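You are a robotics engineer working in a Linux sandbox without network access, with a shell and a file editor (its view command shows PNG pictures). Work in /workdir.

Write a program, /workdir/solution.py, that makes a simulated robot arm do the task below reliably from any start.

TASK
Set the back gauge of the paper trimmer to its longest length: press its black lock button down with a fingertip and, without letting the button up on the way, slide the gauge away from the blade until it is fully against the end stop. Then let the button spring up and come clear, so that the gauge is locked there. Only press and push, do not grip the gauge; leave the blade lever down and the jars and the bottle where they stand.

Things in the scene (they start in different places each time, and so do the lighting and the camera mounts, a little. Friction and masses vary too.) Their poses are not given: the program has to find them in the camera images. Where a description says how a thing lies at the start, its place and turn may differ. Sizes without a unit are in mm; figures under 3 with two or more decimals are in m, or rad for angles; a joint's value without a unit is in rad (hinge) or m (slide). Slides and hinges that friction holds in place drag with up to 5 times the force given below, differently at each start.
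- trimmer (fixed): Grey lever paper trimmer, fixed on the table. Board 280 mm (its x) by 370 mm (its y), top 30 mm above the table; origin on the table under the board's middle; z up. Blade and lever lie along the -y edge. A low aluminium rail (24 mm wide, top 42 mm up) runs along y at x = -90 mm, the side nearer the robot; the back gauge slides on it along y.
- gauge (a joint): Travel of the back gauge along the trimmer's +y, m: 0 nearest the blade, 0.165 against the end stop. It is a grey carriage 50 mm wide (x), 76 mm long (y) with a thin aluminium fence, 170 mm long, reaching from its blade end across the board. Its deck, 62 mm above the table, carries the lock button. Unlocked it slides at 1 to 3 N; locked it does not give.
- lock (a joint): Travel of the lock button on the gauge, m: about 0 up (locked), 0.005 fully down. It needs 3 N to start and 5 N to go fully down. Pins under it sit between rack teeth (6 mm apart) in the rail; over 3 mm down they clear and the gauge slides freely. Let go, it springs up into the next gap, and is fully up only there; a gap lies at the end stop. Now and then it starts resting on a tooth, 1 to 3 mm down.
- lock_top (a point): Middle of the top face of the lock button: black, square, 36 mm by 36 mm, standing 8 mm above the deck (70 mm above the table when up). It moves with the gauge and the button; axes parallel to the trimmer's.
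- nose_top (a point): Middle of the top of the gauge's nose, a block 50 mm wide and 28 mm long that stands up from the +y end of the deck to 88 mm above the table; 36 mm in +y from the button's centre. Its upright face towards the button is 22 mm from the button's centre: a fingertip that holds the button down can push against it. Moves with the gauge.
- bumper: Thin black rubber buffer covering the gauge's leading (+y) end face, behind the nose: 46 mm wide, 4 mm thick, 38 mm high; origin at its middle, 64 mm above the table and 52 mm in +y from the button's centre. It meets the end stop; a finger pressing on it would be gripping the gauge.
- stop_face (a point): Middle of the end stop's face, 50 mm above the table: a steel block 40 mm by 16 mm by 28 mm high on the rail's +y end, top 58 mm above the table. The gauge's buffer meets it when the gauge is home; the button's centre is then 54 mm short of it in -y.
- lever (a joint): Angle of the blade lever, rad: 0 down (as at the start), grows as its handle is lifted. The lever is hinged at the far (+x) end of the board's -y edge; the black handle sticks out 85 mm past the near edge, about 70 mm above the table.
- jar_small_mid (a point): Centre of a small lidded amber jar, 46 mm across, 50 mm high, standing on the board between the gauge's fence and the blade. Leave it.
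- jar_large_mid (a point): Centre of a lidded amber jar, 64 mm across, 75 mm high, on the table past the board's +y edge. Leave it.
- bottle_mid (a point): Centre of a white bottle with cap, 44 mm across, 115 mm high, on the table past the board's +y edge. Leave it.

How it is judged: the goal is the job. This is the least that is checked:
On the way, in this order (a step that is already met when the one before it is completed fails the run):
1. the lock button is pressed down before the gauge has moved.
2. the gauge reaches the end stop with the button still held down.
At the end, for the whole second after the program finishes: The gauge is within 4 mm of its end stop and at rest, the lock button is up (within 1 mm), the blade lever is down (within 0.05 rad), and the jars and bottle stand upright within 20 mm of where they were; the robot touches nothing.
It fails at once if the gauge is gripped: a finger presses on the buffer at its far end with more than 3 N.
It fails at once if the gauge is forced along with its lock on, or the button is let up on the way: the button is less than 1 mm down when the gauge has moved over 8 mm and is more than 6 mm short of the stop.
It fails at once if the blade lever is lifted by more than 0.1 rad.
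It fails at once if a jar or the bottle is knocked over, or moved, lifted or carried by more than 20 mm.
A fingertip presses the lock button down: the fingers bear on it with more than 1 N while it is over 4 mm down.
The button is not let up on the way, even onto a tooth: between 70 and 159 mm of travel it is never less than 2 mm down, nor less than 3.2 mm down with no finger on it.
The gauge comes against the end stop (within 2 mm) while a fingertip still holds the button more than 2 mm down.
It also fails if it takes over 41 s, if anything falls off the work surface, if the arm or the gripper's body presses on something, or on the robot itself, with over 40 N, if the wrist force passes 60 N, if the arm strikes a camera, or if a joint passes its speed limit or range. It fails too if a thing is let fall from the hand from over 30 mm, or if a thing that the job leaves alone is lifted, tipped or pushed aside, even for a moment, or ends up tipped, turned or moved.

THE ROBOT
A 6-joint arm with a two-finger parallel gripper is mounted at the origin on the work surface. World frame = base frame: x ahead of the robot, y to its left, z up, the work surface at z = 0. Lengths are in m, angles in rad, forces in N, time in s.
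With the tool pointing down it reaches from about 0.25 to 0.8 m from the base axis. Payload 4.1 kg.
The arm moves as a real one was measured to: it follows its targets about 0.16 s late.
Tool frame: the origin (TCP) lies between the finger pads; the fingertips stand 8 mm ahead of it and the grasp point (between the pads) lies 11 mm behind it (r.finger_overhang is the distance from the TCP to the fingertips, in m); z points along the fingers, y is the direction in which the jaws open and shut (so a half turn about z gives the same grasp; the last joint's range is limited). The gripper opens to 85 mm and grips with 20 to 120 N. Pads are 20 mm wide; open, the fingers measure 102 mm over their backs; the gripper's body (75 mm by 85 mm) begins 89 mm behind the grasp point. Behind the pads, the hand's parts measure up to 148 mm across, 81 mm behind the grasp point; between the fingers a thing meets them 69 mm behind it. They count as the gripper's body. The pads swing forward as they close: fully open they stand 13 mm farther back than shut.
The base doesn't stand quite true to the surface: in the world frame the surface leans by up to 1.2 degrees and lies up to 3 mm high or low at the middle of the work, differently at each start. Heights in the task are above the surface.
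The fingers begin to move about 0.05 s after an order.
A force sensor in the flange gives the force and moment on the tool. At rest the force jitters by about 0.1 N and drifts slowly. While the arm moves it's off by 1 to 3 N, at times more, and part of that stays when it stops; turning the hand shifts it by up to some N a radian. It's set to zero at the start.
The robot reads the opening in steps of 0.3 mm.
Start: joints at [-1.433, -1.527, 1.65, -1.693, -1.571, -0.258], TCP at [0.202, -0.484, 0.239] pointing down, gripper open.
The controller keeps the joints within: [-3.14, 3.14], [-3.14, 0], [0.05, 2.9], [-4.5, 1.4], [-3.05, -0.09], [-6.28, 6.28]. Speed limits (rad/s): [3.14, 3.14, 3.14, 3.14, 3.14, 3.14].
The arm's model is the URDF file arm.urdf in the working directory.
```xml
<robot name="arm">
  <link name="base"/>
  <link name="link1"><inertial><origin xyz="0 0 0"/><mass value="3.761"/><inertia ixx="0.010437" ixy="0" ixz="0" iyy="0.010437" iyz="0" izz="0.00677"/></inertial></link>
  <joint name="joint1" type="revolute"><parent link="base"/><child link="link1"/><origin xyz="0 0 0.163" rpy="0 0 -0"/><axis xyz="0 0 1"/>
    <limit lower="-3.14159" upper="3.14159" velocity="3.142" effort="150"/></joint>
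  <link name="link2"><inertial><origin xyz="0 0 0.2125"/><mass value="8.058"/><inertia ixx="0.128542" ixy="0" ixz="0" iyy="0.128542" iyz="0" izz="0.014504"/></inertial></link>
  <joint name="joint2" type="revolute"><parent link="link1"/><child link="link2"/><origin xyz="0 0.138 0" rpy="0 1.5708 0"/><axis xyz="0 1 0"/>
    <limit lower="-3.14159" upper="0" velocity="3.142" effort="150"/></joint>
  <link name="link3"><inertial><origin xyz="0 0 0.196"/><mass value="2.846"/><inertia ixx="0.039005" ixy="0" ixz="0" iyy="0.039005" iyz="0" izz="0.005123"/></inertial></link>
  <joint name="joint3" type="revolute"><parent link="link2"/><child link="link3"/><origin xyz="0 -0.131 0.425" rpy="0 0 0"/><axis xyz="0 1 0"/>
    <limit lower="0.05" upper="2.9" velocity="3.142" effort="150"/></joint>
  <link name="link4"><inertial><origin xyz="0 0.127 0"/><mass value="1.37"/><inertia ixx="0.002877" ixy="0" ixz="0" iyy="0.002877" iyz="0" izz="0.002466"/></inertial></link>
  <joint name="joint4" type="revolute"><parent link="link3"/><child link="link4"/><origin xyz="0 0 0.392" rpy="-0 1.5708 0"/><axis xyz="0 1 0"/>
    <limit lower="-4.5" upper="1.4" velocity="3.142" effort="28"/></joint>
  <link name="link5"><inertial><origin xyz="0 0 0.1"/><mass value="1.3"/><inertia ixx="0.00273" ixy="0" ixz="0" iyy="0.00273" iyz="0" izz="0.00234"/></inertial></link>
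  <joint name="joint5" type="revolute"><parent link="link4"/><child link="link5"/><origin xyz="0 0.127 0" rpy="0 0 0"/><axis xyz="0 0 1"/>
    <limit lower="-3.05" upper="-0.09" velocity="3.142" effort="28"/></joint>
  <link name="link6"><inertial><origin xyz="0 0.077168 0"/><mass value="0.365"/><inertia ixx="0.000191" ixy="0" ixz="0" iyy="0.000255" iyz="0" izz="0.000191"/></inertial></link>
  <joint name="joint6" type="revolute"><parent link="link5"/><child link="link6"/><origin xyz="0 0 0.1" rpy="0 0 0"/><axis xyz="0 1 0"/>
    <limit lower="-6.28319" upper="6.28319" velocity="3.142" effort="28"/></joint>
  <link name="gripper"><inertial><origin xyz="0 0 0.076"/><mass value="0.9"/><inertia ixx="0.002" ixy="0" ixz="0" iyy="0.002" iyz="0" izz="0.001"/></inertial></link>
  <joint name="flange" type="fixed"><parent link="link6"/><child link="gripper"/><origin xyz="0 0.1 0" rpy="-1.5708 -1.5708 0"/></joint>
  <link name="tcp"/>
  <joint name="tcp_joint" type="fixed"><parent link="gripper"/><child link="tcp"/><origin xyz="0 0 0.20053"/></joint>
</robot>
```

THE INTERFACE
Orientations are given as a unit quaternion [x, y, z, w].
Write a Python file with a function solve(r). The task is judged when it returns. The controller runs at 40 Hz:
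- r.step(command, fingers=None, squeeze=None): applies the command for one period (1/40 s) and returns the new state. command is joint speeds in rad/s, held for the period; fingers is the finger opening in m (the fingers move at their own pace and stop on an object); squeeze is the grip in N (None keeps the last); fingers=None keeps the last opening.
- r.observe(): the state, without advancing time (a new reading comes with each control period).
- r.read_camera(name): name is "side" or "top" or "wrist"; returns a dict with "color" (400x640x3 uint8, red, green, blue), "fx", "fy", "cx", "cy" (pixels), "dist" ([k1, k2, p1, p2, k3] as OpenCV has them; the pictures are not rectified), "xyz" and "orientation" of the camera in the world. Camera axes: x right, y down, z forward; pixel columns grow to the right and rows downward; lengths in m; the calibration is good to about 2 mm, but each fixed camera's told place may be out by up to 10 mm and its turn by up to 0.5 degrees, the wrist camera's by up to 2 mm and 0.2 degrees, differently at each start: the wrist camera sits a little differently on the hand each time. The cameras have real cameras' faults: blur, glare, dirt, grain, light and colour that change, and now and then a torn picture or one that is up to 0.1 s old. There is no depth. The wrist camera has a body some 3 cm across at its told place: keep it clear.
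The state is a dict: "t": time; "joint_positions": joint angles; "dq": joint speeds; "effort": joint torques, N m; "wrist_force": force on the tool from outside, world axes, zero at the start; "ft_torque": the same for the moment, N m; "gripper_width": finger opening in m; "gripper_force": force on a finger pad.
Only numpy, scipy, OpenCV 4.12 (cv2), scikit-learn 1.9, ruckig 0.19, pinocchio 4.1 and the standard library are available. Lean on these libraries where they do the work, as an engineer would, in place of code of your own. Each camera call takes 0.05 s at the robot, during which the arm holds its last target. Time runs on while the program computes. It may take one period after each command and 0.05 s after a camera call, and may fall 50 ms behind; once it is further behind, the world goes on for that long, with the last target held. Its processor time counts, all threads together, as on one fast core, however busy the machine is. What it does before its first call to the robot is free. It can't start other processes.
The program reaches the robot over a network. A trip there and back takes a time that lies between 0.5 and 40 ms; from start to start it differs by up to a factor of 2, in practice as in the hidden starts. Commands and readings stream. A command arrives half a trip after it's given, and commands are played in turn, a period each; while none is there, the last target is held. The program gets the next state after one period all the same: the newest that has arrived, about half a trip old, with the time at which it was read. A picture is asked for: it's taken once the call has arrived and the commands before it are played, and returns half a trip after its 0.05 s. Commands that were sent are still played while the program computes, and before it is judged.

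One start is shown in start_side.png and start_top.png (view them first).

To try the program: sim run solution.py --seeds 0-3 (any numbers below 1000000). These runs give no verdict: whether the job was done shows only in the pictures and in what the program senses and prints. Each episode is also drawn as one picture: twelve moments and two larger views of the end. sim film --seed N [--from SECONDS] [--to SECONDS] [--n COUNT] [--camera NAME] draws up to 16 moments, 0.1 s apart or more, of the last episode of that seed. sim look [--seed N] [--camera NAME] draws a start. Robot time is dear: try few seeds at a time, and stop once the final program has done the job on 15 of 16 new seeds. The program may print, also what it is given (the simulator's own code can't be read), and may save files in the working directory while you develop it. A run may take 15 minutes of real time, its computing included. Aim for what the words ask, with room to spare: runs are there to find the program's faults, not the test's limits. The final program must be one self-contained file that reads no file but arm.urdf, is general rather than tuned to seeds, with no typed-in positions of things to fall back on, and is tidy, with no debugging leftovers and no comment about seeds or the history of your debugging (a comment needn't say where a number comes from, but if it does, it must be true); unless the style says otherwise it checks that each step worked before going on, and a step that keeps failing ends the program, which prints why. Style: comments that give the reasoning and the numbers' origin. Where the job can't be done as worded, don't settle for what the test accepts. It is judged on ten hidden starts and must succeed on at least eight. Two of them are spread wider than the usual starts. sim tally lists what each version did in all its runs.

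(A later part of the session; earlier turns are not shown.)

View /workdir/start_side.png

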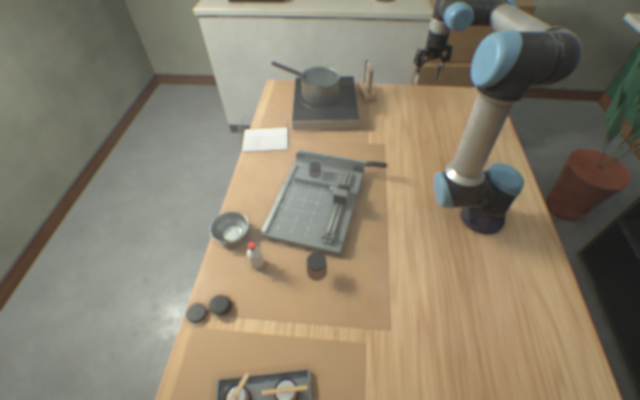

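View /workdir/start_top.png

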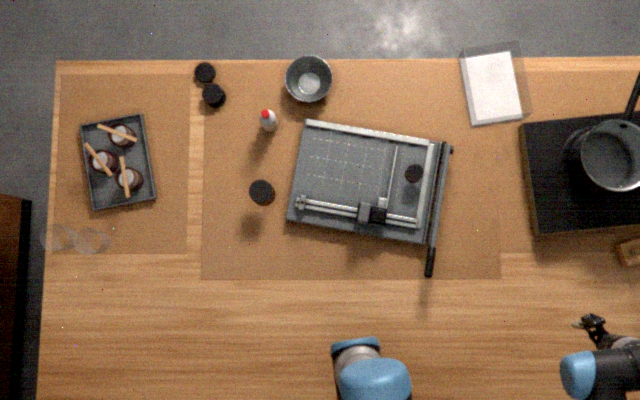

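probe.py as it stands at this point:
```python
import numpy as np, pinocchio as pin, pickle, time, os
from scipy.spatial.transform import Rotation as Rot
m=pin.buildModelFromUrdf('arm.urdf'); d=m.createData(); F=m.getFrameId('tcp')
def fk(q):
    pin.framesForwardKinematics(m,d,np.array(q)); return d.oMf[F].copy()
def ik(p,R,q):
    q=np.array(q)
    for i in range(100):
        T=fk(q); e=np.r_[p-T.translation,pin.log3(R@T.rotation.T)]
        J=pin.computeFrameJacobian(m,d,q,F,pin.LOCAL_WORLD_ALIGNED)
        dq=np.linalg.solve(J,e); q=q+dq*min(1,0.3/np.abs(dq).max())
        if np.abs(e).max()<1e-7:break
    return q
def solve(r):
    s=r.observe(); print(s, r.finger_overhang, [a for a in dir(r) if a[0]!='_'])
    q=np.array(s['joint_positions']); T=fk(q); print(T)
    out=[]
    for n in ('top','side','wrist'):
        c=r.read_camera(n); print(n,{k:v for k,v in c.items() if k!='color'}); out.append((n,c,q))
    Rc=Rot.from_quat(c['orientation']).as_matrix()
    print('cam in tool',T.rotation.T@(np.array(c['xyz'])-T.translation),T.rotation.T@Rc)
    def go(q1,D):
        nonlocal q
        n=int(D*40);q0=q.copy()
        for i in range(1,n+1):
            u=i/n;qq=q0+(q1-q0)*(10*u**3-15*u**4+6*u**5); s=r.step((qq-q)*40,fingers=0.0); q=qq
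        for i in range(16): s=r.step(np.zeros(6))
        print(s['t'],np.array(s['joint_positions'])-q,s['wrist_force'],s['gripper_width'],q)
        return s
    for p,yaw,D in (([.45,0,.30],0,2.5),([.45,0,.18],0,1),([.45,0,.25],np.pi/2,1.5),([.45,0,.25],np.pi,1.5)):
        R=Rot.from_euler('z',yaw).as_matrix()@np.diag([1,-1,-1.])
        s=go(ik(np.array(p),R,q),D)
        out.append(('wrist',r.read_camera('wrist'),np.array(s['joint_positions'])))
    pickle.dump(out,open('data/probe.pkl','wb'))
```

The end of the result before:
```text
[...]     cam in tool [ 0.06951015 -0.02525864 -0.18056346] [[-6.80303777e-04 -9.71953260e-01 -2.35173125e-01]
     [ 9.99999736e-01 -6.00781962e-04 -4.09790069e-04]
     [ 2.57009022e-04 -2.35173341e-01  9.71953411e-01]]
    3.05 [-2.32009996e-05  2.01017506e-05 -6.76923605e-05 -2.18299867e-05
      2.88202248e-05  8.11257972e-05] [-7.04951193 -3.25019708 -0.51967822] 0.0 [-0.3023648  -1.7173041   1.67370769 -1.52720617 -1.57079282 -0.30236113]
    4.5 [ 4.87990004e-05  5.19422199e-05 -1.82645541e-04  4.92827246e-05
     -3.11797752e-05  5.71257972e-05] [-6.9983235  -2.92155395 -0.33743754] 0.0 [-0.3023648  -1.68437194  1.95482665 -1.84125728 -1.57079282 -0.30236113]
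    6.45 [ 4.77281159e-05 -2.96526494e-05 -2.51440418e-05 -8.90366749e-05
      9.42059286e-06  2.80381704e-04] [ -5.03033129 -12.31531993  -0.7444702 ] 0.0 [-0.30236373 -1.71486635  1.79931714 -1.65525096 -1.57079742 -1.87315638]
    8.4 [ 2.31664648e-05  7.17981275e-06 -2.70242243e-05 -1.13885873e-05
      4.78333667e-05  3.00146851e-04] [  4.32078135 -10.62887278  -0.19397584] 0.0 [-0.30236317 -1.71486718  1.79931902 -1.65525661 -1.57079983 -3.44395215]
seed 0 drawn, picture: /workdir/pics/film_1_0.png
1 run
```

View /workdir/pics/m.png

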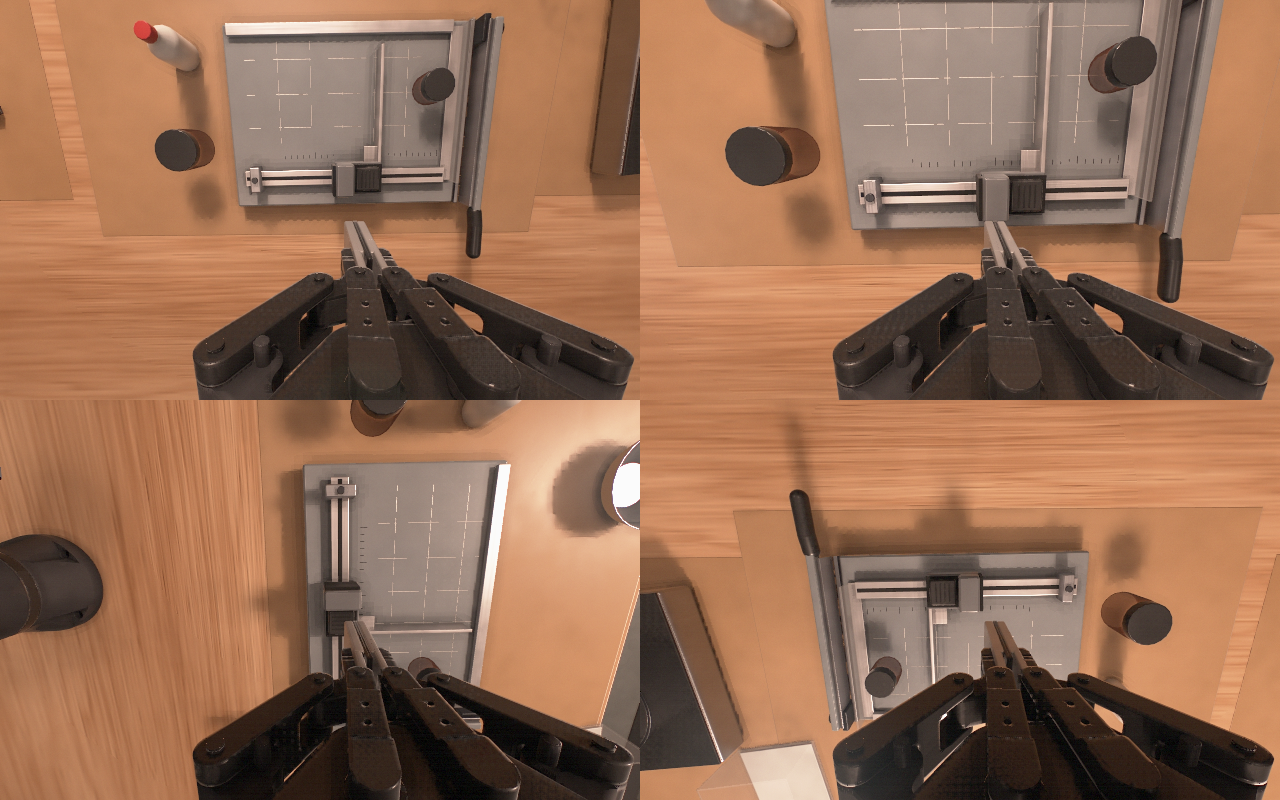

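```bash
cd /workdir; cat > rect.py <<'E'
import pickle,cv2,numpy as np
from scipy.spatial.transform import Rotation as Rot
def proj(c,P):
    R=Rot.from_quat(c['orientation']).as_matrix(); p=(P-c['xyz'])@R
    x=p[...,0]/p[...,2];y=p[...,1]/p[...,2];k=1+c['dist'][0]*(x*x+y*y)
    return np.stack([c['fx']*x*k+c['cx'],c['fy']*y*k+c['cy']],-1).astype(np.float32)
if __name__=='__main__':
  o=pickle.load(open('data/probe.pkl','rb'))
  ims=[]
  for k in (3,4,5,6):
    c=o[k][1]
    X,Y=np.meshgrid(np.arange(.75,.35,-.0007),np.arange(.27,-.25,-.0007),indexing='ij')
    uv=proj(c,np.stack([X,Y,X*0+.03],-1))
    ims.append(cv2.remap(c['color'][...,::-1],uv,None,cv2.INTER_CUBIC))
  cv2.imwrite('pics/m.png',np.vstack([np.hstack(ims[:2]),np.hstack(ims[2:])]))
  cv2.imwrite('pics/m2.png',np.vstack([cv2.resize(o[4][1]['color'][120:250,200:560,::-1],None,fx=4,fy=4,interpolation=cv2.INTER_CUBIC),cv2.resize(o[5][1]['color'][150:280,200:560,::-1],None,fx=4,fy=4,interpolation=cv2.INTER_CUBIC)]))
E
python3 rect.py
```

View /workdir/pics/m.png

View /workdir/pics/m2.png

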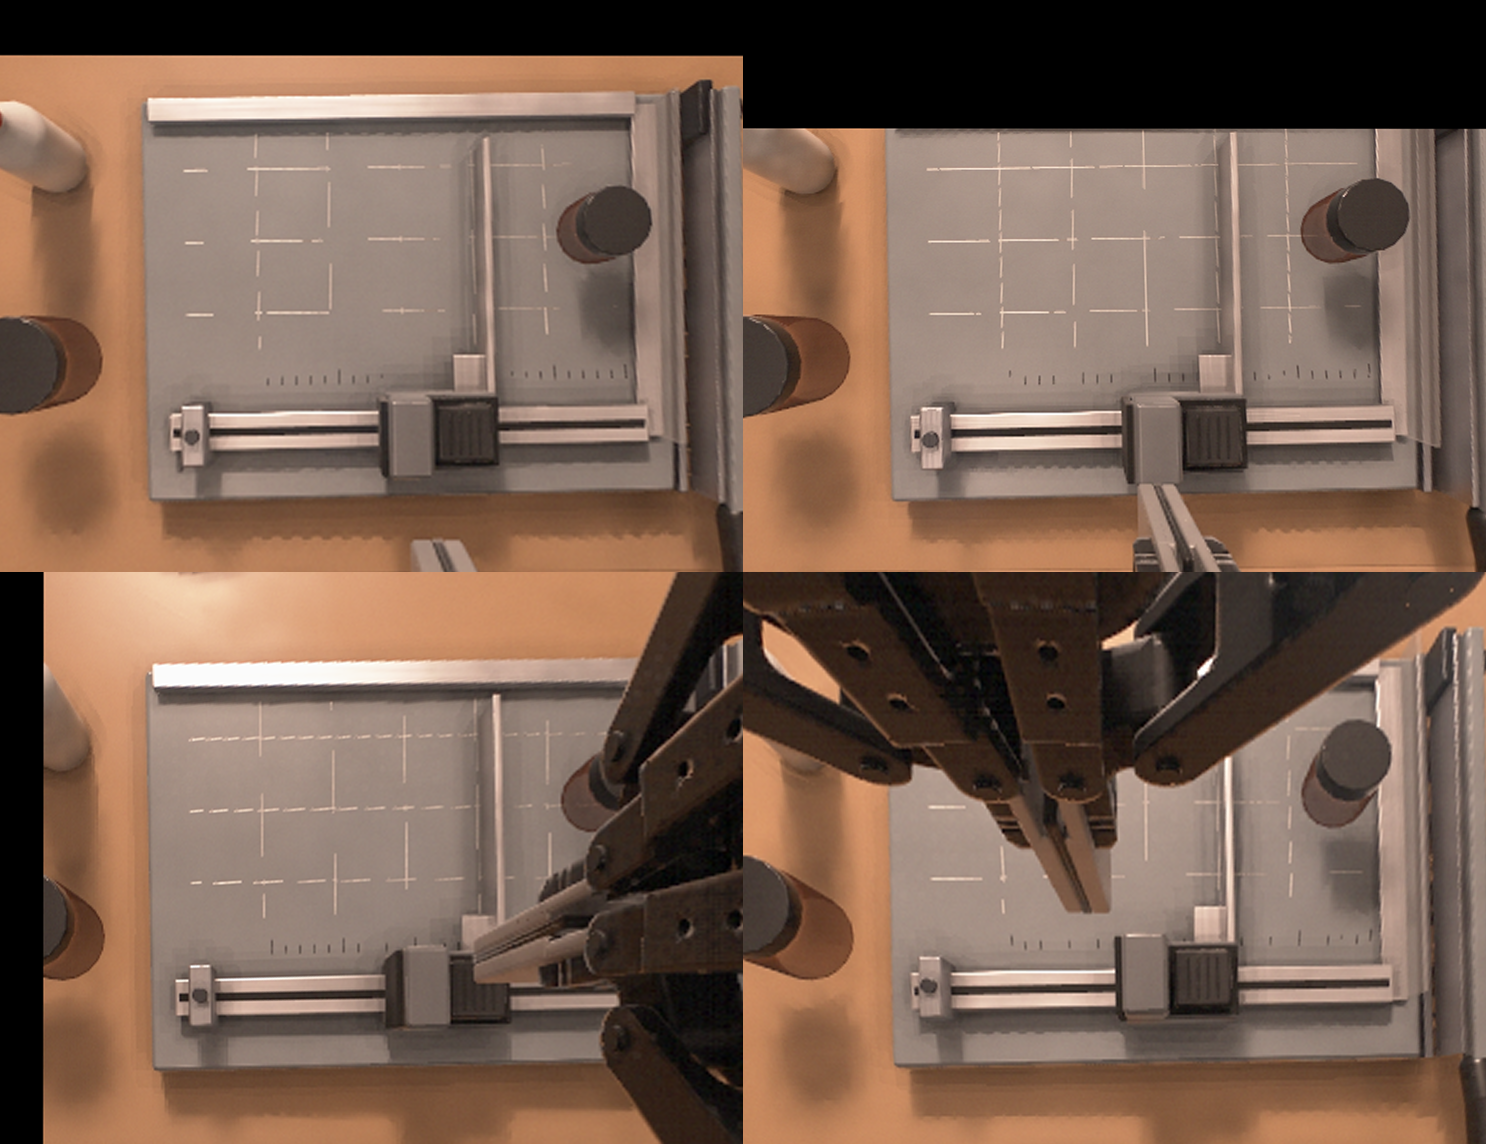

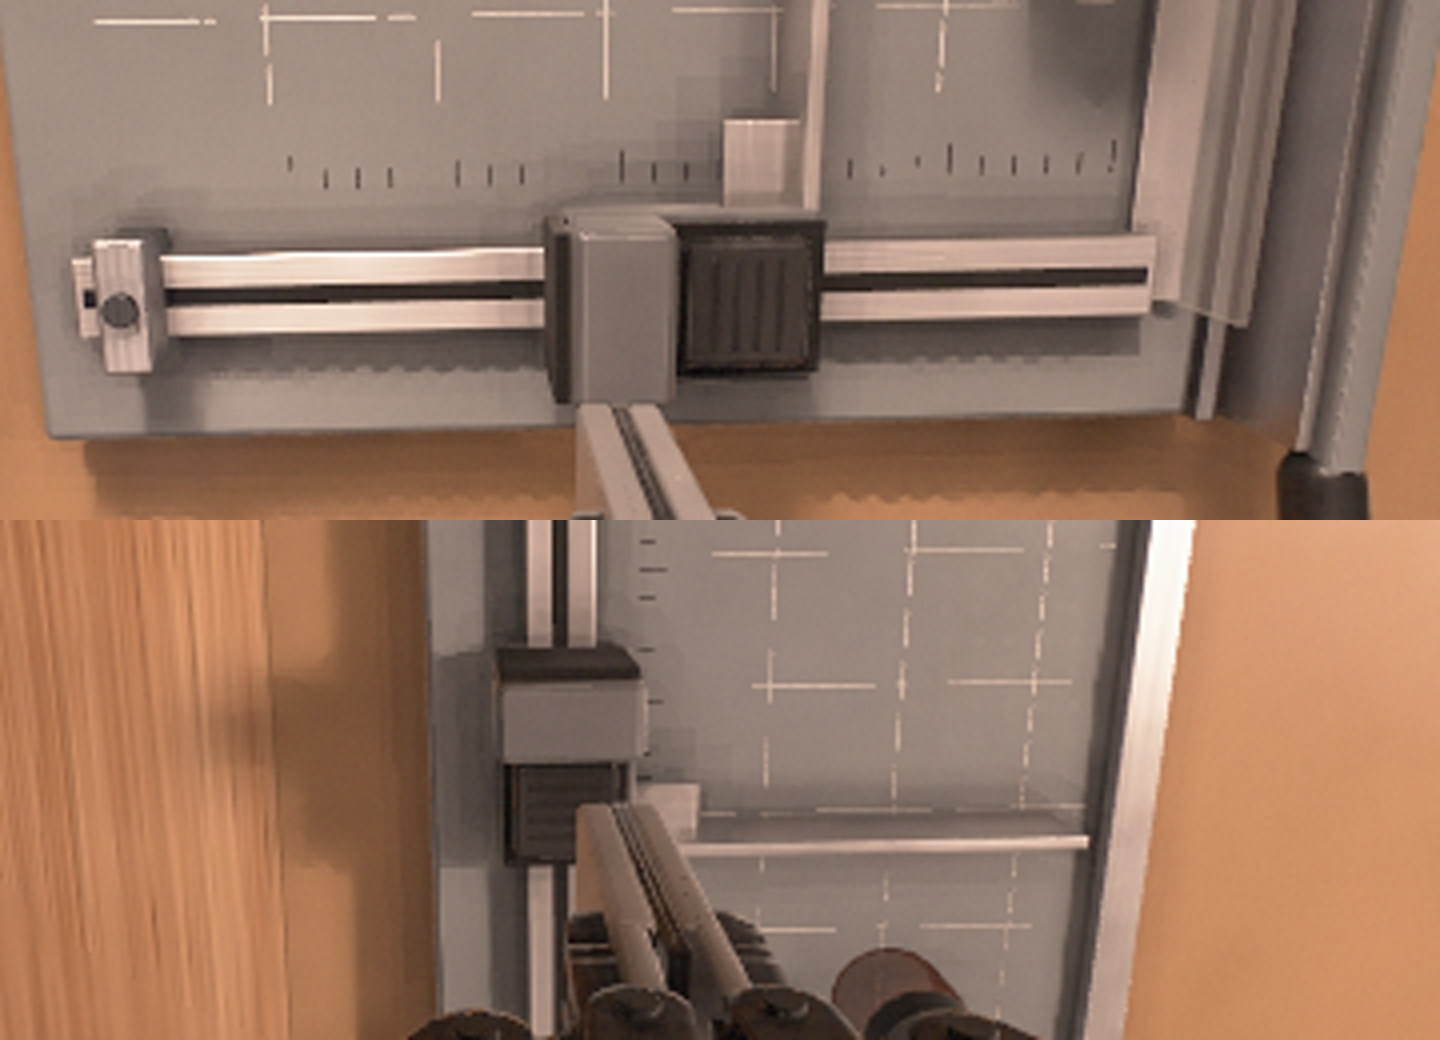

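```bash
cd /workdir; cat > vis.py <<'E'
import cv2, numpy as np
from scipy.optimize import least_squares
from scipy.spatial.transform import Rotation
from scipy.ndimage import map_coordinates
LIGHT, BROWN = 0, 1
# name, across axis, position, from, to, height, sign, channel
BOARD_EDGES = [
 (0,-140,-170,180,30,-1,BROWN),
 (0, 140,-170,180,32,+1,BROWN),
 (1, 185,-135,135,30,+1,BROWN),
 (0,-93,-150,135,42,-1,LIGHT),
 (0,-87,-150,135,42,+1,LIGHT),
 (0,-102,-150,135,42,+1,LIGHT),
 (0,-78,-150,135,42,-1,LIGHT),
 (0,122,-150,175,35,+1,LIGHT),
 (1,-152,-70,115,35,-1,LIGHT),
 (1,156,-108,-72,58,-1,LIGHT),
 (1,140,-108,-72,58,+1,LIGHT),
]
GAUGE_EDGES = [
 (1,-22,-20,20,63,-1,LIGHT),
 (0,-22,-20,18,63,-1,LIGHT),
 (0,22,-20,18,63,+1,LIGHT),
 (1,22,-20,20,88,+1,LIGHT),
 (1,50,-20,20,86,-1,LIGHT),
 (1,54,-20,20,83,+1,LIGHT),
 (1,-17,60,190,60,-1,LIGHT),
 (1,-21,60,190,60,+1,LIGHT),
]
def sample(edges, spacing):
    P,N,C,I=[],[],[],[]
    for i,(axis,at,a,b,z,sign,ch) in enumerate(edges):
        for s in np.linspace(a,b,int((b-a)/spacing)+1):
            P.append((at,s,z) if axis==0 else (s,at,z)); N.append(np.eye(3)[axis]*sign); C.append(ch); I.append(i)
    return np.array(P)/1000,np.array(N),np.array(C),np.array(I)
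class View:
    def __init__(s,c,wrist=False):
        s.c=c; s.xyz=np.array(c['xyz']); s.R=Rotation.from_quat(c['orientation']).as_matrix()
        im=cv2.GaussianBlur(c['color'].astype(np.float32),(0,0),0.7)
        s.ch=[np.log(im.mean(2)+10),2*np.log((im[...,0]+10)/(im[...,2]+10))]
        s.rows=212 if wrist else 398
    def project(s,P):
        c=s.c;p=(P-s.xyz)@s.R; xy=p[...,:2]/p[...,2:]; r2=(xy**2).sum(-1,keepdims=True)
        return xy*(1+c['dist'][0]*r2)*[c['fx'],c['fy']]+[c['cx'],c['cy']]
    def sees(s,uv): return (uv[...,0]>2)&(uv[...,0]<637)&(uv[...,1]>2)&(uv[...,1]<s.rows)
def search(v):
    cell=.003
    xs=np.arange(0.0,1.1,cell); ys=np.arange(-.7,.7,cell)
    X,Y=np.meshgrid(xs,ys,indexing='ij'); uv=v.project(np.stack([X,Y,X*0+.035],-1)).astype(np.float32)
    ok=v.sees(uv); G=[]
    for ch in v.ch:
        f=cv2.GaussianBlur(cv2.remap(ch,uv,None,cv2.INTER_LINEAR,borderMode=cv2.BORDER_REPLICATE),(0,0),.7)
        g=np.stack(np.gradient(f),-1); g/=np.sqrt((g**2).sum(-1,keepdims=True)+.03**2); G.append(g*ok[...,None])
    G=np.concatenate(G,-1).astype(np.float32)
    P,N,C,I=sample(BOARD_EDGES,3); h=80; res=[]
    for yaw in np.radians(np.arange(-70,70.1,2)):
        R=Rotation.from_euler('z',yaw).as_matrix(); ij=np.rint((P@R.T)[:,:2]/cell).astype(int)+h; n=N@R.T
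        T=np.zeros((2*h+1,2*h+1,4),np.float32)
        for k in (0,1): np.add.at(T,(ij[:,0],ij[:,1],2*C+k),n[:,k])
        S=cv2.matchTemplate(G,T,cv2.TM_CCORR)/len(P); i,j=np.unravel_index(S.argmax(),S.shape)
        res.append((S[i,j],xs[i+h],ys[j+h],yaw))
    res=np.array(res); b=res[res[:,0].argmax()]
    far=res[abs(res[:,3]-b[3])>.15][:,0].max()
    return b,far
def world(pose,P,g=None):
    P=P.copy()
    if g is not None: P[g]+=[-.09,pose[6],0]
    return P@Rotation.from_euler('xyz',pose[3:6]).as_matrix().T+pose[:3]
def model(sp):
    a=sample(BOARD_EDGES,sp);b=sample(GAUGE_EDGES,sp/2)
    return [np.concatenate([x,y+(len(BOARD_EDGES) if k==3 else 0)]) for k,(x,y) in enumerate(zip(a,b))]+[np.arange(len(a[0])+len(b[0]))>=len(a[0])]
def profiles(v,pose,P,N,C,g,off):
    W=world(pose,P,g); n=N@Rotation.from_euler('xyz',pose[3:6]).as_matrix().T
    uv=v.project(W[:,None]+n[:,None]*off[None,:,None])
    val=np.where(C[:,None]==0,*[map_coordinates(ch,[uv[...,1],uv[...,0]],order=1,mode='nearest') for ch in v.ch])
    return uv,val
def find_gauge(v,pose):
    P,N,C,I=sample(GAUGE_EDGES,3); g=np.ones(len(P),bool); ys=np.arange(-.095,.1,.001); sc=[]
    for y in ys:
        uv,val=profiles(v,np.r_[pose[:6],y],P,N,C,g,np.array([-.002,.002]))
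        sc.append(np.tanh((val[:,1]-val[:,0])/.3).mean())
    sc=np.array(sc);k=sc.argmax()
    return ys[k],sc[k],sc[abs(ys-ys[k])>.012].max()
def measure(v,pose,M,reach):
    P,N,C,I,g=M
    off=np.arange(-reach,reach+1e-6,.00025)
    uv,val=profiles(v,pose,P,N,C,g,off)
    d=np.gradient(val,axis=1)/.25; k=d.argmax(1); a=np.arange(len(P))
    ok=v.sees(uv).all(1)&(k>0)&(k<len(off)-1)&(d[a,k]>.015)
    ok&=g|~((abs(P[:,0]+.09)<.02)&(P[:,1]>pose[6]-.03)&(P[:,1]<pose[6]+.062))
    return ok,uv[a,k],off[k]
def fit(views,pose,reaches=(.008,.005,.003)):
    M=model(6);P,N,C,I,g=M; T=np.cross(N,[0,0,1.])
    for reach in reaches:
        ms=[measure(v,pose,M,reach) for v in views]
        def res(p):
            out=[]
            for v,(ok,uv,_) in zip(views,ms):
                a=v.project(world(p,P[ok],g[ok]));t=v.project(world(p,P[ok]+T[ok]*.001,g[ok]))-a;t/=np.linalg.norm(t,axis=1,keepdims=True)
                e=uv[ok]-a; out.append(e[:,0]*t[:,1]-e[:,1]*t[:,0])
            return np.concatenate(out+[p[2:5]/[.004,.012,.012]])
        pose=least_squares(res,pose,loss='soft_l1',f_scale=.5,x_scale=.01).x
    return pose,[measure(v,pose,M,.003) for v in views],M
def draw(v,pose,S=2):
    im=v.c['color'][...,::-1]; im=np.clip(im*(110/np.median(im[:200])),0,255).astype(np.uint8)
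    im=cv2.resize(im,None,fx=S,fy=S,interpolation=cv2.INTER_CUBIC);P,N,C,I,g=model(6)
    for u,gg in zip(v.project(world(pose,P,g)),g): cv2.circle(im,tuple(np.rint((u+.5)*S-.5).astype(int)),1,(0,0,255) if gg else (0,255,0),-1)
    return im
E
cat > t1.py <<'E'
from vis import *; import pickle,time
np.set_printoptions(precision=4,suppress=True,linewidth=170)
o=pickle.load(open('data/probe.pkl','rb'))
for s in range(16):
    c=dict(o[0][1]);c['color']=cv2.imread(f'data/looktop_{s}.png')[...,::-1];v=View(c);t=time.time();b,far=search(v)
    pose=np.array([b[1],b[2],0,0,0,b[3],0]);print(s,b,round(far,3),np.array(find_gauge(v,pose)),round(time.time()-t,2))
vs=[View(o[k][1],True) for k in (3,4,5,6)]
b,far=search(vs[0]);print(b,far);pose=np.array([b[1],b[2],0,0,0,b[3],0]);r=find_gauge(vs[0],pose);print(r);pose[6]=r[0]
pose,ms,M=fit(vs,pose);print(pose)
for i,e in enumerate(BOARD_EDGES+GAUGE_EDGES):
    print(e,[(int((ok&(M[3]==i)).sum()),round(float(np.median(off[ok&(M[3]==i)]))*1000*e[5],2)) if (ok&(M[3]==i)).any() else None for ok,_,off in ms])
cv2.imwrite('pics/m.png',np.vstack([draw(v,pose,4)[:880,700:2300] for v in vs[:2]]))
E
python3 t1.py
```

View /workdir/pics/m.png

```text
0 [ 0.8378  0.549  -0.016   0.    ] 0.192 [-0.03    0.6941  0.2169] 0.95
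1 [ 0.8042  0.582   0.008  -0.0698] 0.181 [-0.051   0.675   0.1899] 0.96
2 [ 0.7978  0.531  -0.007   0.0349] 0.227 [-0.036   0.6161  0.1836] 0.96
3 [ 0.843  0.585 -0.103 -0.384] 0.325 [-0.058   0.6142  0.242 ] 0.95
4 [ 0.834   0.525  -0.01   -0.2793] 0.242 [-0.04    0.5925  0.2912] 0.97
5 [0.8517 0.522  0.107  0.2793] 0.331 [-0.064   0.7467  0.1578] 1.0
6 [ 0.8517  0.555  -0.001  -0.2094] 0.242 [-0.02    0.6626  0.2855] 1.02
7 [ 0.8426  0.585   0.023  -0.4189] 0.294 [-0.052   0.6544  0.2271] 1.01
8 [0.8025 0.543  0.056  0.1745] 0.273 [-0.03    0.6574  0.1524] 1.02
9 [0.7828 0.603  0.038  0.0698] 0.19 [-0.032   0.5684  0.1069] 1.05
10 [ 0.8606  0.576   0.05   -0.2443] 0.235 [-0.04    0.6267  0.2474] 1.12
11 [ 0.7459  0.537  -0.055  -0.2793] 0.238 [-0.055   0.4389  0.1288] 1.06
12 [ 0.8492  0.597   0.155  -0.1396] 0.196 [-0.048   0.7505  0.2084] 1.05
13 [0.8482 0.528  0.089  0.3142] 0.379 [-0.06    0.7885  0.1876] 1.06
14 [ 0.8274  0.603   0.026  -0.1047] 0.208 [-0.036   0.5673  0.183 ] 1.03
15 [ 0.8533  0.579   0.131  -0.1396] 0.181 [-0.042   0.7447  0.2307] 1.01
[ 0.7565  0.543  -0.019   0.    ] 0.17519107460975647
(np.float64(-0.02799999999999994), np.float32(0.72763145), np.float32(0.2815201))
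[ 0.5437 -0.0192  0.005   0.0196  0.0225  0.0196 -0.0258]
(0, -140, -170, 180, 30, -1, 1) [(59, 1.25), None, (34, 0.75), (53, 2.0)]
(0, 140, -170, 180, 32, 1, 1) [(56, -1.5), None, (34, 1.0), None]
(1, 185, -135, 135, 30, 1, 1) [(46, 1.0), (38, 0.0), (46, -1.25), (8, -1.75)]
(0, -93, -150, 135, 42, -1, 0) [(33, -0.25), (33, -0.0), (17, -0.25), (30, 1.62)]
(0, -87, -150, 135, 42, 1, 0) [(30, -1.25), (33, -0.75), (17, -1.25), (33, 0.75)]
(0, -102, -150, 135, 42, 1, 0) [(33, -0.5), (33, -0.25), (17, -0.75), (33, 0.75)]
(0, -78, -150, 135, 42, -1, 0) [(33, -0.25), (33, -0.0), (17, -0.25), (31, 1.25)]
(0, 122, -150, 175, 35, 1, 0) [(54, -0.5), None, (34, 0.75), None]
(1, -152, -70, 115, 35, -1, 0) [(25, 1.0), (21, 1.25), None, (3, -0.75)]
(1, 156, -108, -72, 58, -1, 0) [(6, -1.13), (4, -2.5), (2, -2.25), (5, 1.25)]
(1, 140, -108, -72, 58, 1, 0) [(6, 1.5), (7, 1.0), (7, -0.25), (7, -1.0)]
(1, -22, -20, 20, 63, -1, 0) [(14, 0.62), (14, 0.5), None, (14, -1.38)]
(0, -22, -20, 18, 63, -1, 0) [(13, -0.5), None, None, (13, 0.75)]
(0, 22, -20, 18, 63, 1, 0) [(13, -1.25), (13, -1.25), (3, -1.25), (13, 0.5)]
(1, 22, -20, 20, 88, 1, 0) [(14, 1.25), (11, 1.0), None, (14, -1.25)]
(1, 50, -20, 20, 86, -1, 0) [(14, 0.75), (11, 0.25), (14, -0.63), (14, -1.0)]
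(1, 54, -20, 20, 83, 1, 0) [(12, 0.88), (7, 0.0), (13, -1.0), (14, -1.25)]
(1, -17, 60, 190, 60, -1, 0) [(43, 0.5), (43, -0.0), None, None]
(1, -21, 60, 190, 60, 1, 0) [(43, 0.0), (43, 0.0), None, None]
```

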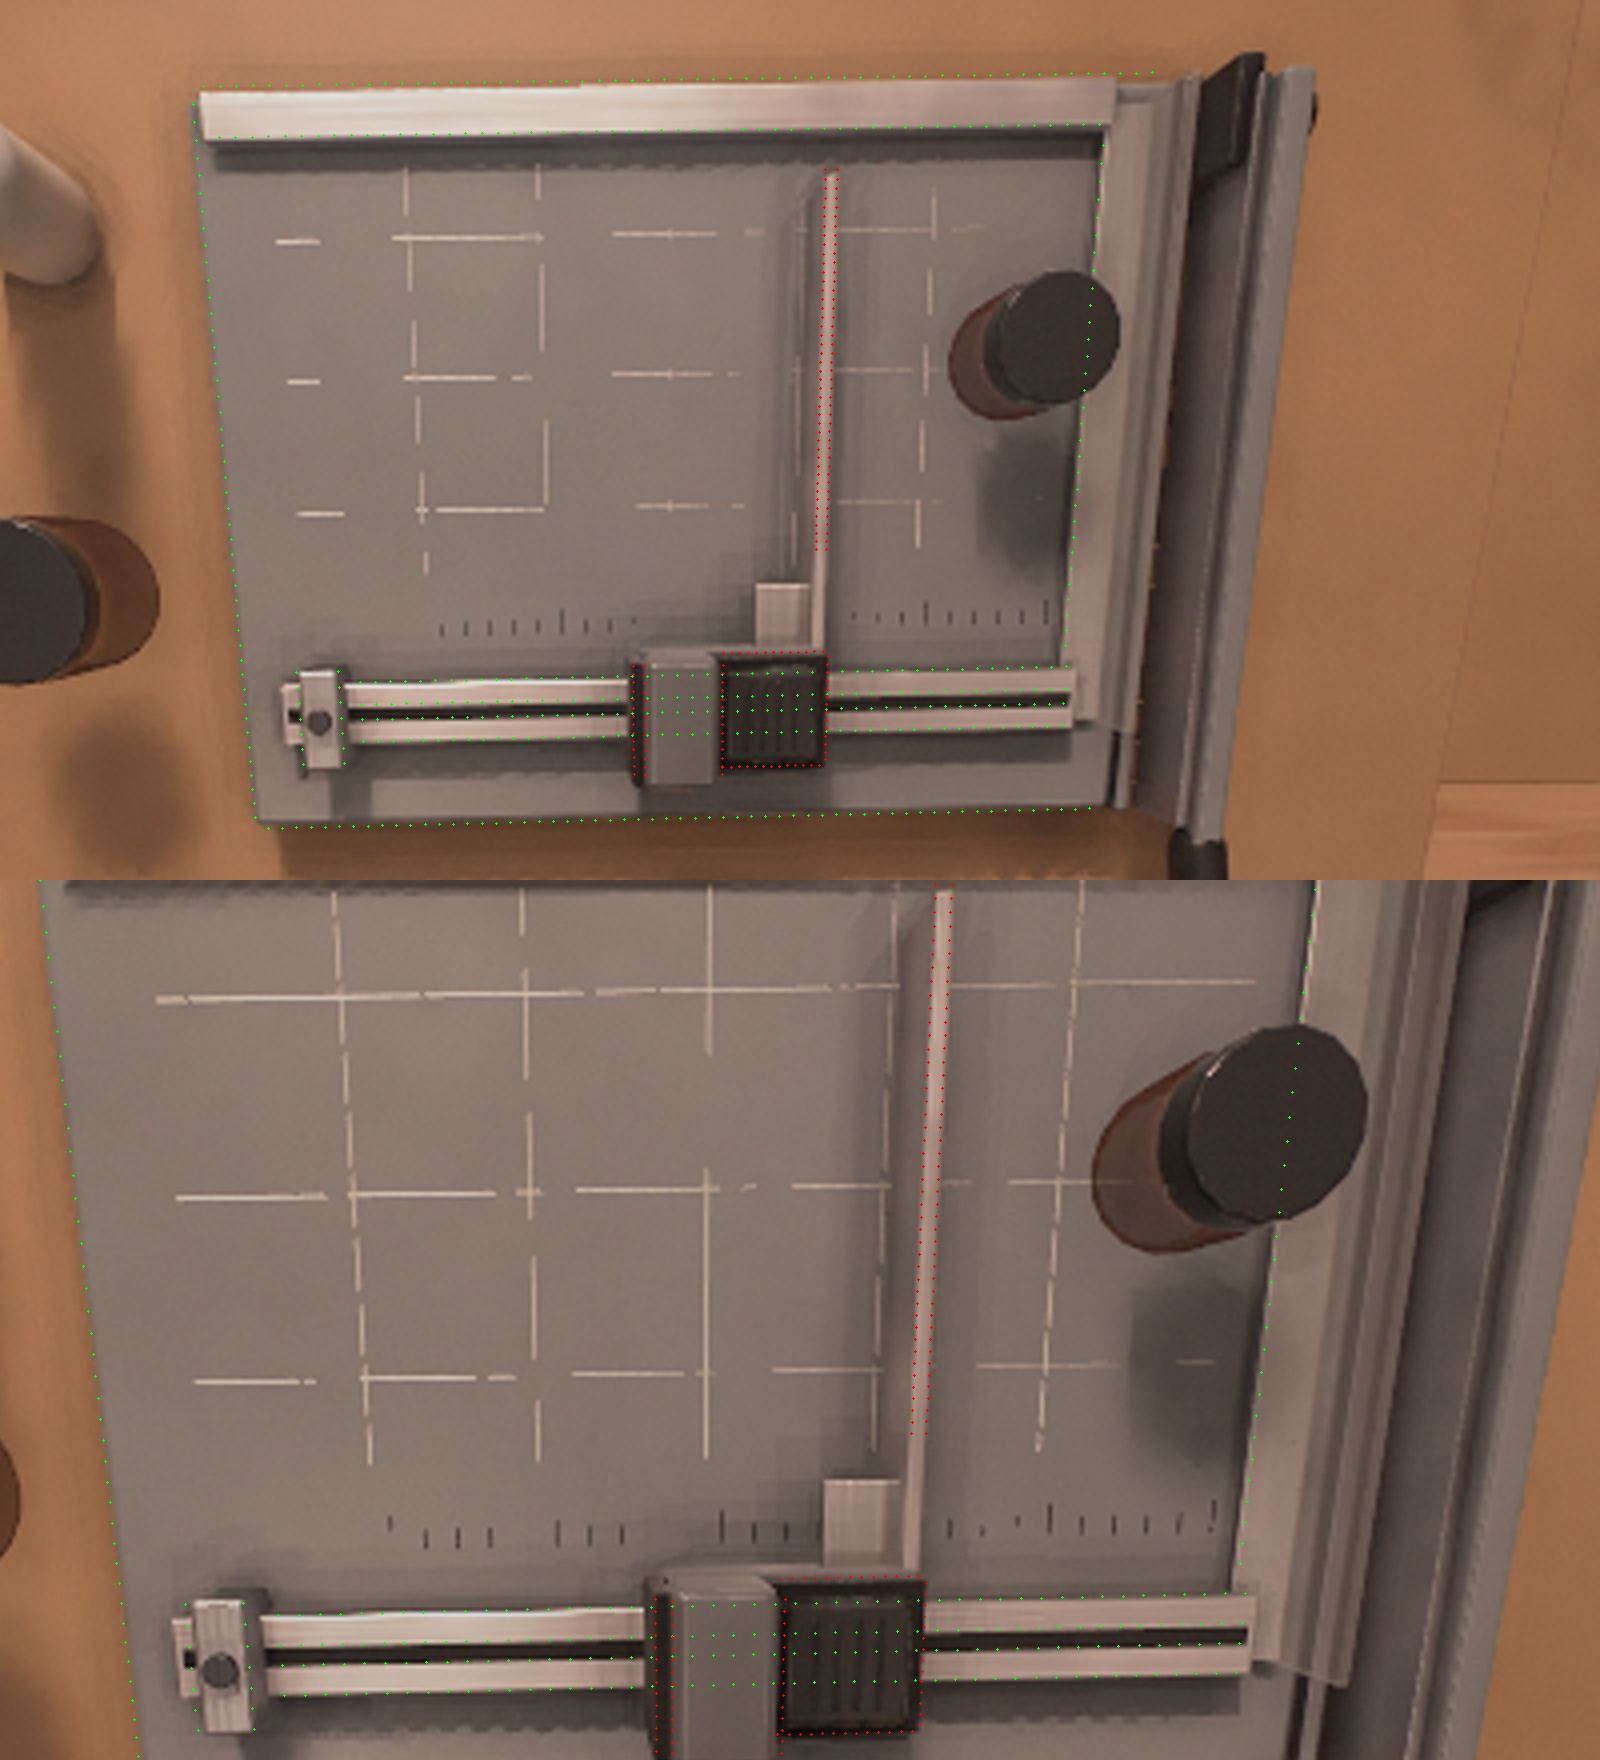

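```bash
cd /workdir; (cat vis.py; sed -n '1,/^def solve/p' probe.py | head -n -1; cat <<'E'
def solve(r):
    np.set_printoptions(precision=4,suppress=True,linewidth=170)
    s=r.observe(); q=np.array(s['joint_positions']); log=[]; pics=[]
    def step(qq,tag=0):
        nonlocal q,s
        s=r.step((qq-q)*40,fingers=0.0,squeeze=60); q=qq
        log.append(np.r_[s['t'],tag,fk(q).translation,fk(s['joint_positions']).translation,s['wrist_force'],s['ft_torque']])
    def go(q1,D):
        n=int(D*40);q0=q.copy()
        for i in range(1,n+1):
            u=i/n;step(q0+(q1-q0)*(10*u**3-15*u**4+6*u**5))
        for i in range(16): step(q)
    def shot(n):
        cs=[r.read_camera(n) for _ in range(3)];c=dict(cs[-1]);c['color']=np.median([x['color'] for x in cs],0).astype(np.uint8);pics.append(c);return View(c,n=='wrist')
    v=shot('top');b,_=search(v);pose=np.array([b[1],b[2],0,0,0,b[3],0]);pose[6]=find_gauge(v,pose)[0];print(s['t'],pose)
    cam=np.array([.0695,-.0253,-.1806]);vs=[]
    for turn,x,z,D in((0,-.025,.48,2.5),(np.pi/2,-.09,.33,1.8)):
        R=Rotation.from_euler('z',pose[5]+turn).as_matrix()@np.diag([1,-1,-1.])
        go(ik(world(pose,np.array([x,pose[6]+.036,z]))-R@cam,R,q),D)
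        vs.append(shot('wrist'));pose,ms,M=fit(vs,pose,(.015,.008,.004,.003) if turn==0 else (.004,.003));print(s['t'],pose,[m[0].mean() for m in ms])
    A=Rotation.from_euler('z',pose[5]).as_matrix();R=A@Rotation.from_euler('z',np.pi/2).as_matrix()@np.diag([1,-1,-1.])
    p=world(pose,np.array([-.09,pose[6]+.004,.07+.008+.010]));go(ik(p,R,q),1.5)
    f0=np.mean([l[8:11] for l in log[-5:]],0);F=lambda:(s['wrist_force']-f0)@A
    for i in range(300):
        p=p+[0,0,-.004/40];step(ik(p,R,q),1)
        if F()[2]>9:break
    for i in range(30):step(q,2)
    p0=p.copy();v=0
    for i in range(500):
        f=F();d=(p-p0)@A[:,1];left=.086-pose[6]+.008-d
        v=min(v+.001,.025) if left>.012 else .004
        p=p+A@[f[0]*.00005,v,(f[2]-15)*.00005]/40;step(ik(p,R,q),3)
        if f[1]<-25 or left<-.008:break
    for i in range(30):step(q,4)
    print(left)
    for i in range(100):
        p=p+[0,0,.004/40];step(ik(p,R,q),5)
    for i in range(20):step(q,6)
    p=p-A[:,1]*.005;go(ik(p,R,q),.5);p=p+[0,0,.04];go(ik(p,R,q),.8)
    go(ik(world(pose,np.array([-.09,.086+.036,.33]))-R@cam,R,q),1)
    v=shot('wrist');print(find_gauge(v,pose),fit([v],np.r_[pose[:6],.086])[0])
    pickle.dump((np.array(log),pics,pose,f0,A),open('data/exp.pkl','wb'))
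E
) | sed 's/F=m.getFrameId/FR=m.getFrameId/; s/oMf\[F\]/oMf[FR]/; s/q,F,pin/q,FR,pin/; s/^m=pin/MD=pin/; s/d=m.createData/DT=MD.createData/; s/FR=m\./FR=MD./; s/(m,d,/(MD,DT,/; s/return d.oMf/return DT.oMf/' > exp.py; sim run exp.py --seeds 1
cat > pl.py <<'E'
import numpy as np,cv2
def plot(t,series,path,W=1500,H=190,tags=None):
    im=np.full((H*len(series),W,3),255,np.uint8)
    for k,(name,ys) in enumerate(series):
        ys=np.atleast_2d(ys);lo,hi=ys.min(),ys.max()+1e-9
        X=60+(t-t[0])/(t[-1]-t[0])*(W-70)
        for v in np.linspace(lo,hi,5):
            y=int(k*H+H-15-(v-lo)/(hi-lo)*(H-30));cv2.line(im,(60,y),(W,y),(225,)*3);cv2.putText(im,f'{v:.1f}',(2,y+4),0,.4,(0,0,0))
        for s in range(int(t[0])+1,int(t[-1])+1):
            x=int(np.interp(s,t,X));cv2.line(im,(x,k*H),(x,k*H+H),(225,)*3);cv2.putText(im,str(s),(x,k*H+H-2),0,.4,(0,0,0))
        for y,c in zip(ys,[(200,0,0),(0,0,220),(0,150,0),(0,150,200)]):
            cv2.polylines(im,[np.c_[X,k*H+H-15-(y-lo)/(hi-lo)*(H-30)].astype(np.int32)],False,c,1,cv2.LINE_AA)
        cv2.putText(im,name,(70,k*H+14),0,.5,(0,0,0))
    cv2.imwrite(path,im)
E
python3 -c "
import pickle,numpy as np;from pl import *
L,pics,pose,f0,A=pickle.load(open('data/exp.pkl','rb'));L=L[L[:,1]>0];F=(L[:,8:11]-f0)@A;c=L[:,2:5]@A*1e3;m=L[:,5:8]@A*1e3
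plot(L[:,0],[('Fx',F[:,0]),('Fy',F[:,1]),('Fz',F[:,2]),('x',[c[:,0],m[:,0]]),('y',[c[:,1],m[:,1]]),('z',[c[:,2],m[:,2]])],'pics/m.png')
np.set_printoptions(precision=3,suppress=True,linewidth=170)
k=np.where(L[:,1]==2)[0][0];print(np.c_[L[:,0],c[:,2],m[:,2],F][k-70:k+30:2])"
```

View /workdir/pics/m.png

```text
seed 1: ran (31.33 s, 1.07 s of it while the program computed)
  peaks (forces smoothed over 0.04 s; joint_speed as a share of its limit): {'wrist_N': 35.96, 'joint_speed': 0.54}
  printed:
    0.0 [ 0.573   0.029   0.      0.      0.     -0.1047 -0.05  ]
    4.125 [ 0.5795  0.0163  0.0007 -0.0021  0.0174 -0.0895 -0.0519] [np.float64(0.8945686900958466)]
    6.4833 [ 0.5796  0.0165  0.0002 -0.0045  0.0071 -0.088  -0.0556] [np.float64(0.7619808306709265), np.float64(0.5623003194888179)]
    -0.002627522013612965
    (np.float64(0.08200000000000016), np.float32(0.92383224), np.float32(0.22349416)) [ 0.5797  0.0137  0.002  -0.0137  0.0117 -0.0926  0.0843]
seed 1 drawn, picture: /workdir/pics/film_2_1.png
1 run
[[10.783 80.059 80.633  0.371  0.304 -0.292]
 [10.833 79.859 80.46   0.484 -0.018 -0.32 ]
 [10.883 79.659 80.278  0.874 -0.014 -0.034]
 [10.933 79.459 80.063  0.333 -0.099 -0.308]
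 [10.983 79.259 79.822  0.415  0.126 -0.179]
 [11.033 79.059 79.664  0.506  0.383 -0.138]
 [11.083 78.859 79.458  0.197  0.385  0.092]
 [11.133 78.659 79.232  0.366  0.271 -0.303]
 [11.183 78.459 79.118 -0.374  0.349  2.473]
 [11.233 78.259 78.977 -0.838  0.009  2.542]
 [11.283 78.059 78.783 -0.667 -0.089  2.516]
 [11.333 77.859 78.592 -0.889  0.211  2.634]
 [11.383 77.659 78.421 -0.519  0.23   2.817]
 [11.433 77.459 78.208 -1.155  0.103  2.708]
 [11.483 77.259 77.995 -0.78  -0.076  3.04 ]
 [11.533 77.059 77.817 -0.705 -0.204  3.034]
 [11.583 76.859 77.623 -0.614  0.159  3.083]
 [11.633 76.659 77.388 -1.14   0.132  3.158]
 [11.683 76.459 77.194 -1.149 -0.303  2.908]
 [11.733 76.259 77.002 -1.146 -0.016  2.807]
 [11.783 76.059 76.82  -1.308 -0.071  2.84 ]
 [11.833 75.859 76.594 -1.525 -0.191  3.334]
 [11.883 75.659 76.406 -1.51  -0.074  3.226]
 [11.933 75.459 76.245 -1.392 -0.275  3.495]
 [11.983 75.259 76.046 -1.348 -0.333  3.43 ]
 [12.033 75.059 75.847 -1.24  -0.38   3.738]
 [12.083 74.859 75.627 -1.448 -0.426  3.74 ]
 [12.133 74.659 75.436 -1.789 -0.293  3.842]
 [12.183 74.459 75.253 -1.685 -0.209  3.864]
 [12.233 74.259 75.036 -2.056  0.113  4.177]
 [12.283 74.059 74.844 -1.874  0.034  4.3  ]
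 [12.333 73.859 74.625 -1.835 -0.301  4.535]
 [12.383 73.659 74.441 -2.011 -0.191  4.345]
 [12.433 73.459 74.273 -2.266 -0.368  4.914]
 [12.483 73.259 74.064 -2.819  0.098  6.699]
 [12.533 73.159 73.96  -4.332  0.534 10.577]
 [12.583 73.159 73.92  -5.505  1.035 13.377]
 [12.633 73.159 73.917 -6.428  1.102 15.432]
 [12.683 73.159 73.907 -6.65   1.132 15.873]
 [12.733 73.159 73.867 -7.006  1.156 16.359]
 [12.783 73.159 73.86  -7.153  1.319 16.375]
 [12.833 73.159 73.871 -7.197  1.14  16.383]
 [12.883 73.159 73.874 -7.023  1.176 16.519]
 [12.933 73.159 73.87  -7.274  1.344 16.449]
 [12.983 73.159 73.899 -7.056  1.254 16.349]
 [13.033 73.159 73.889 -7.062  1.354 16.565]
 [13.083 73.159 73.844 -7.216  1.225 16.62 ]
 [13.133 73.159 73.884 -7.209  1.01  16.822]
 [13.183 73.159 73.864 -7.12   1.276 16.517]
 [13.233 73.159 73.891 -7.264  1.163 16.641]]
```

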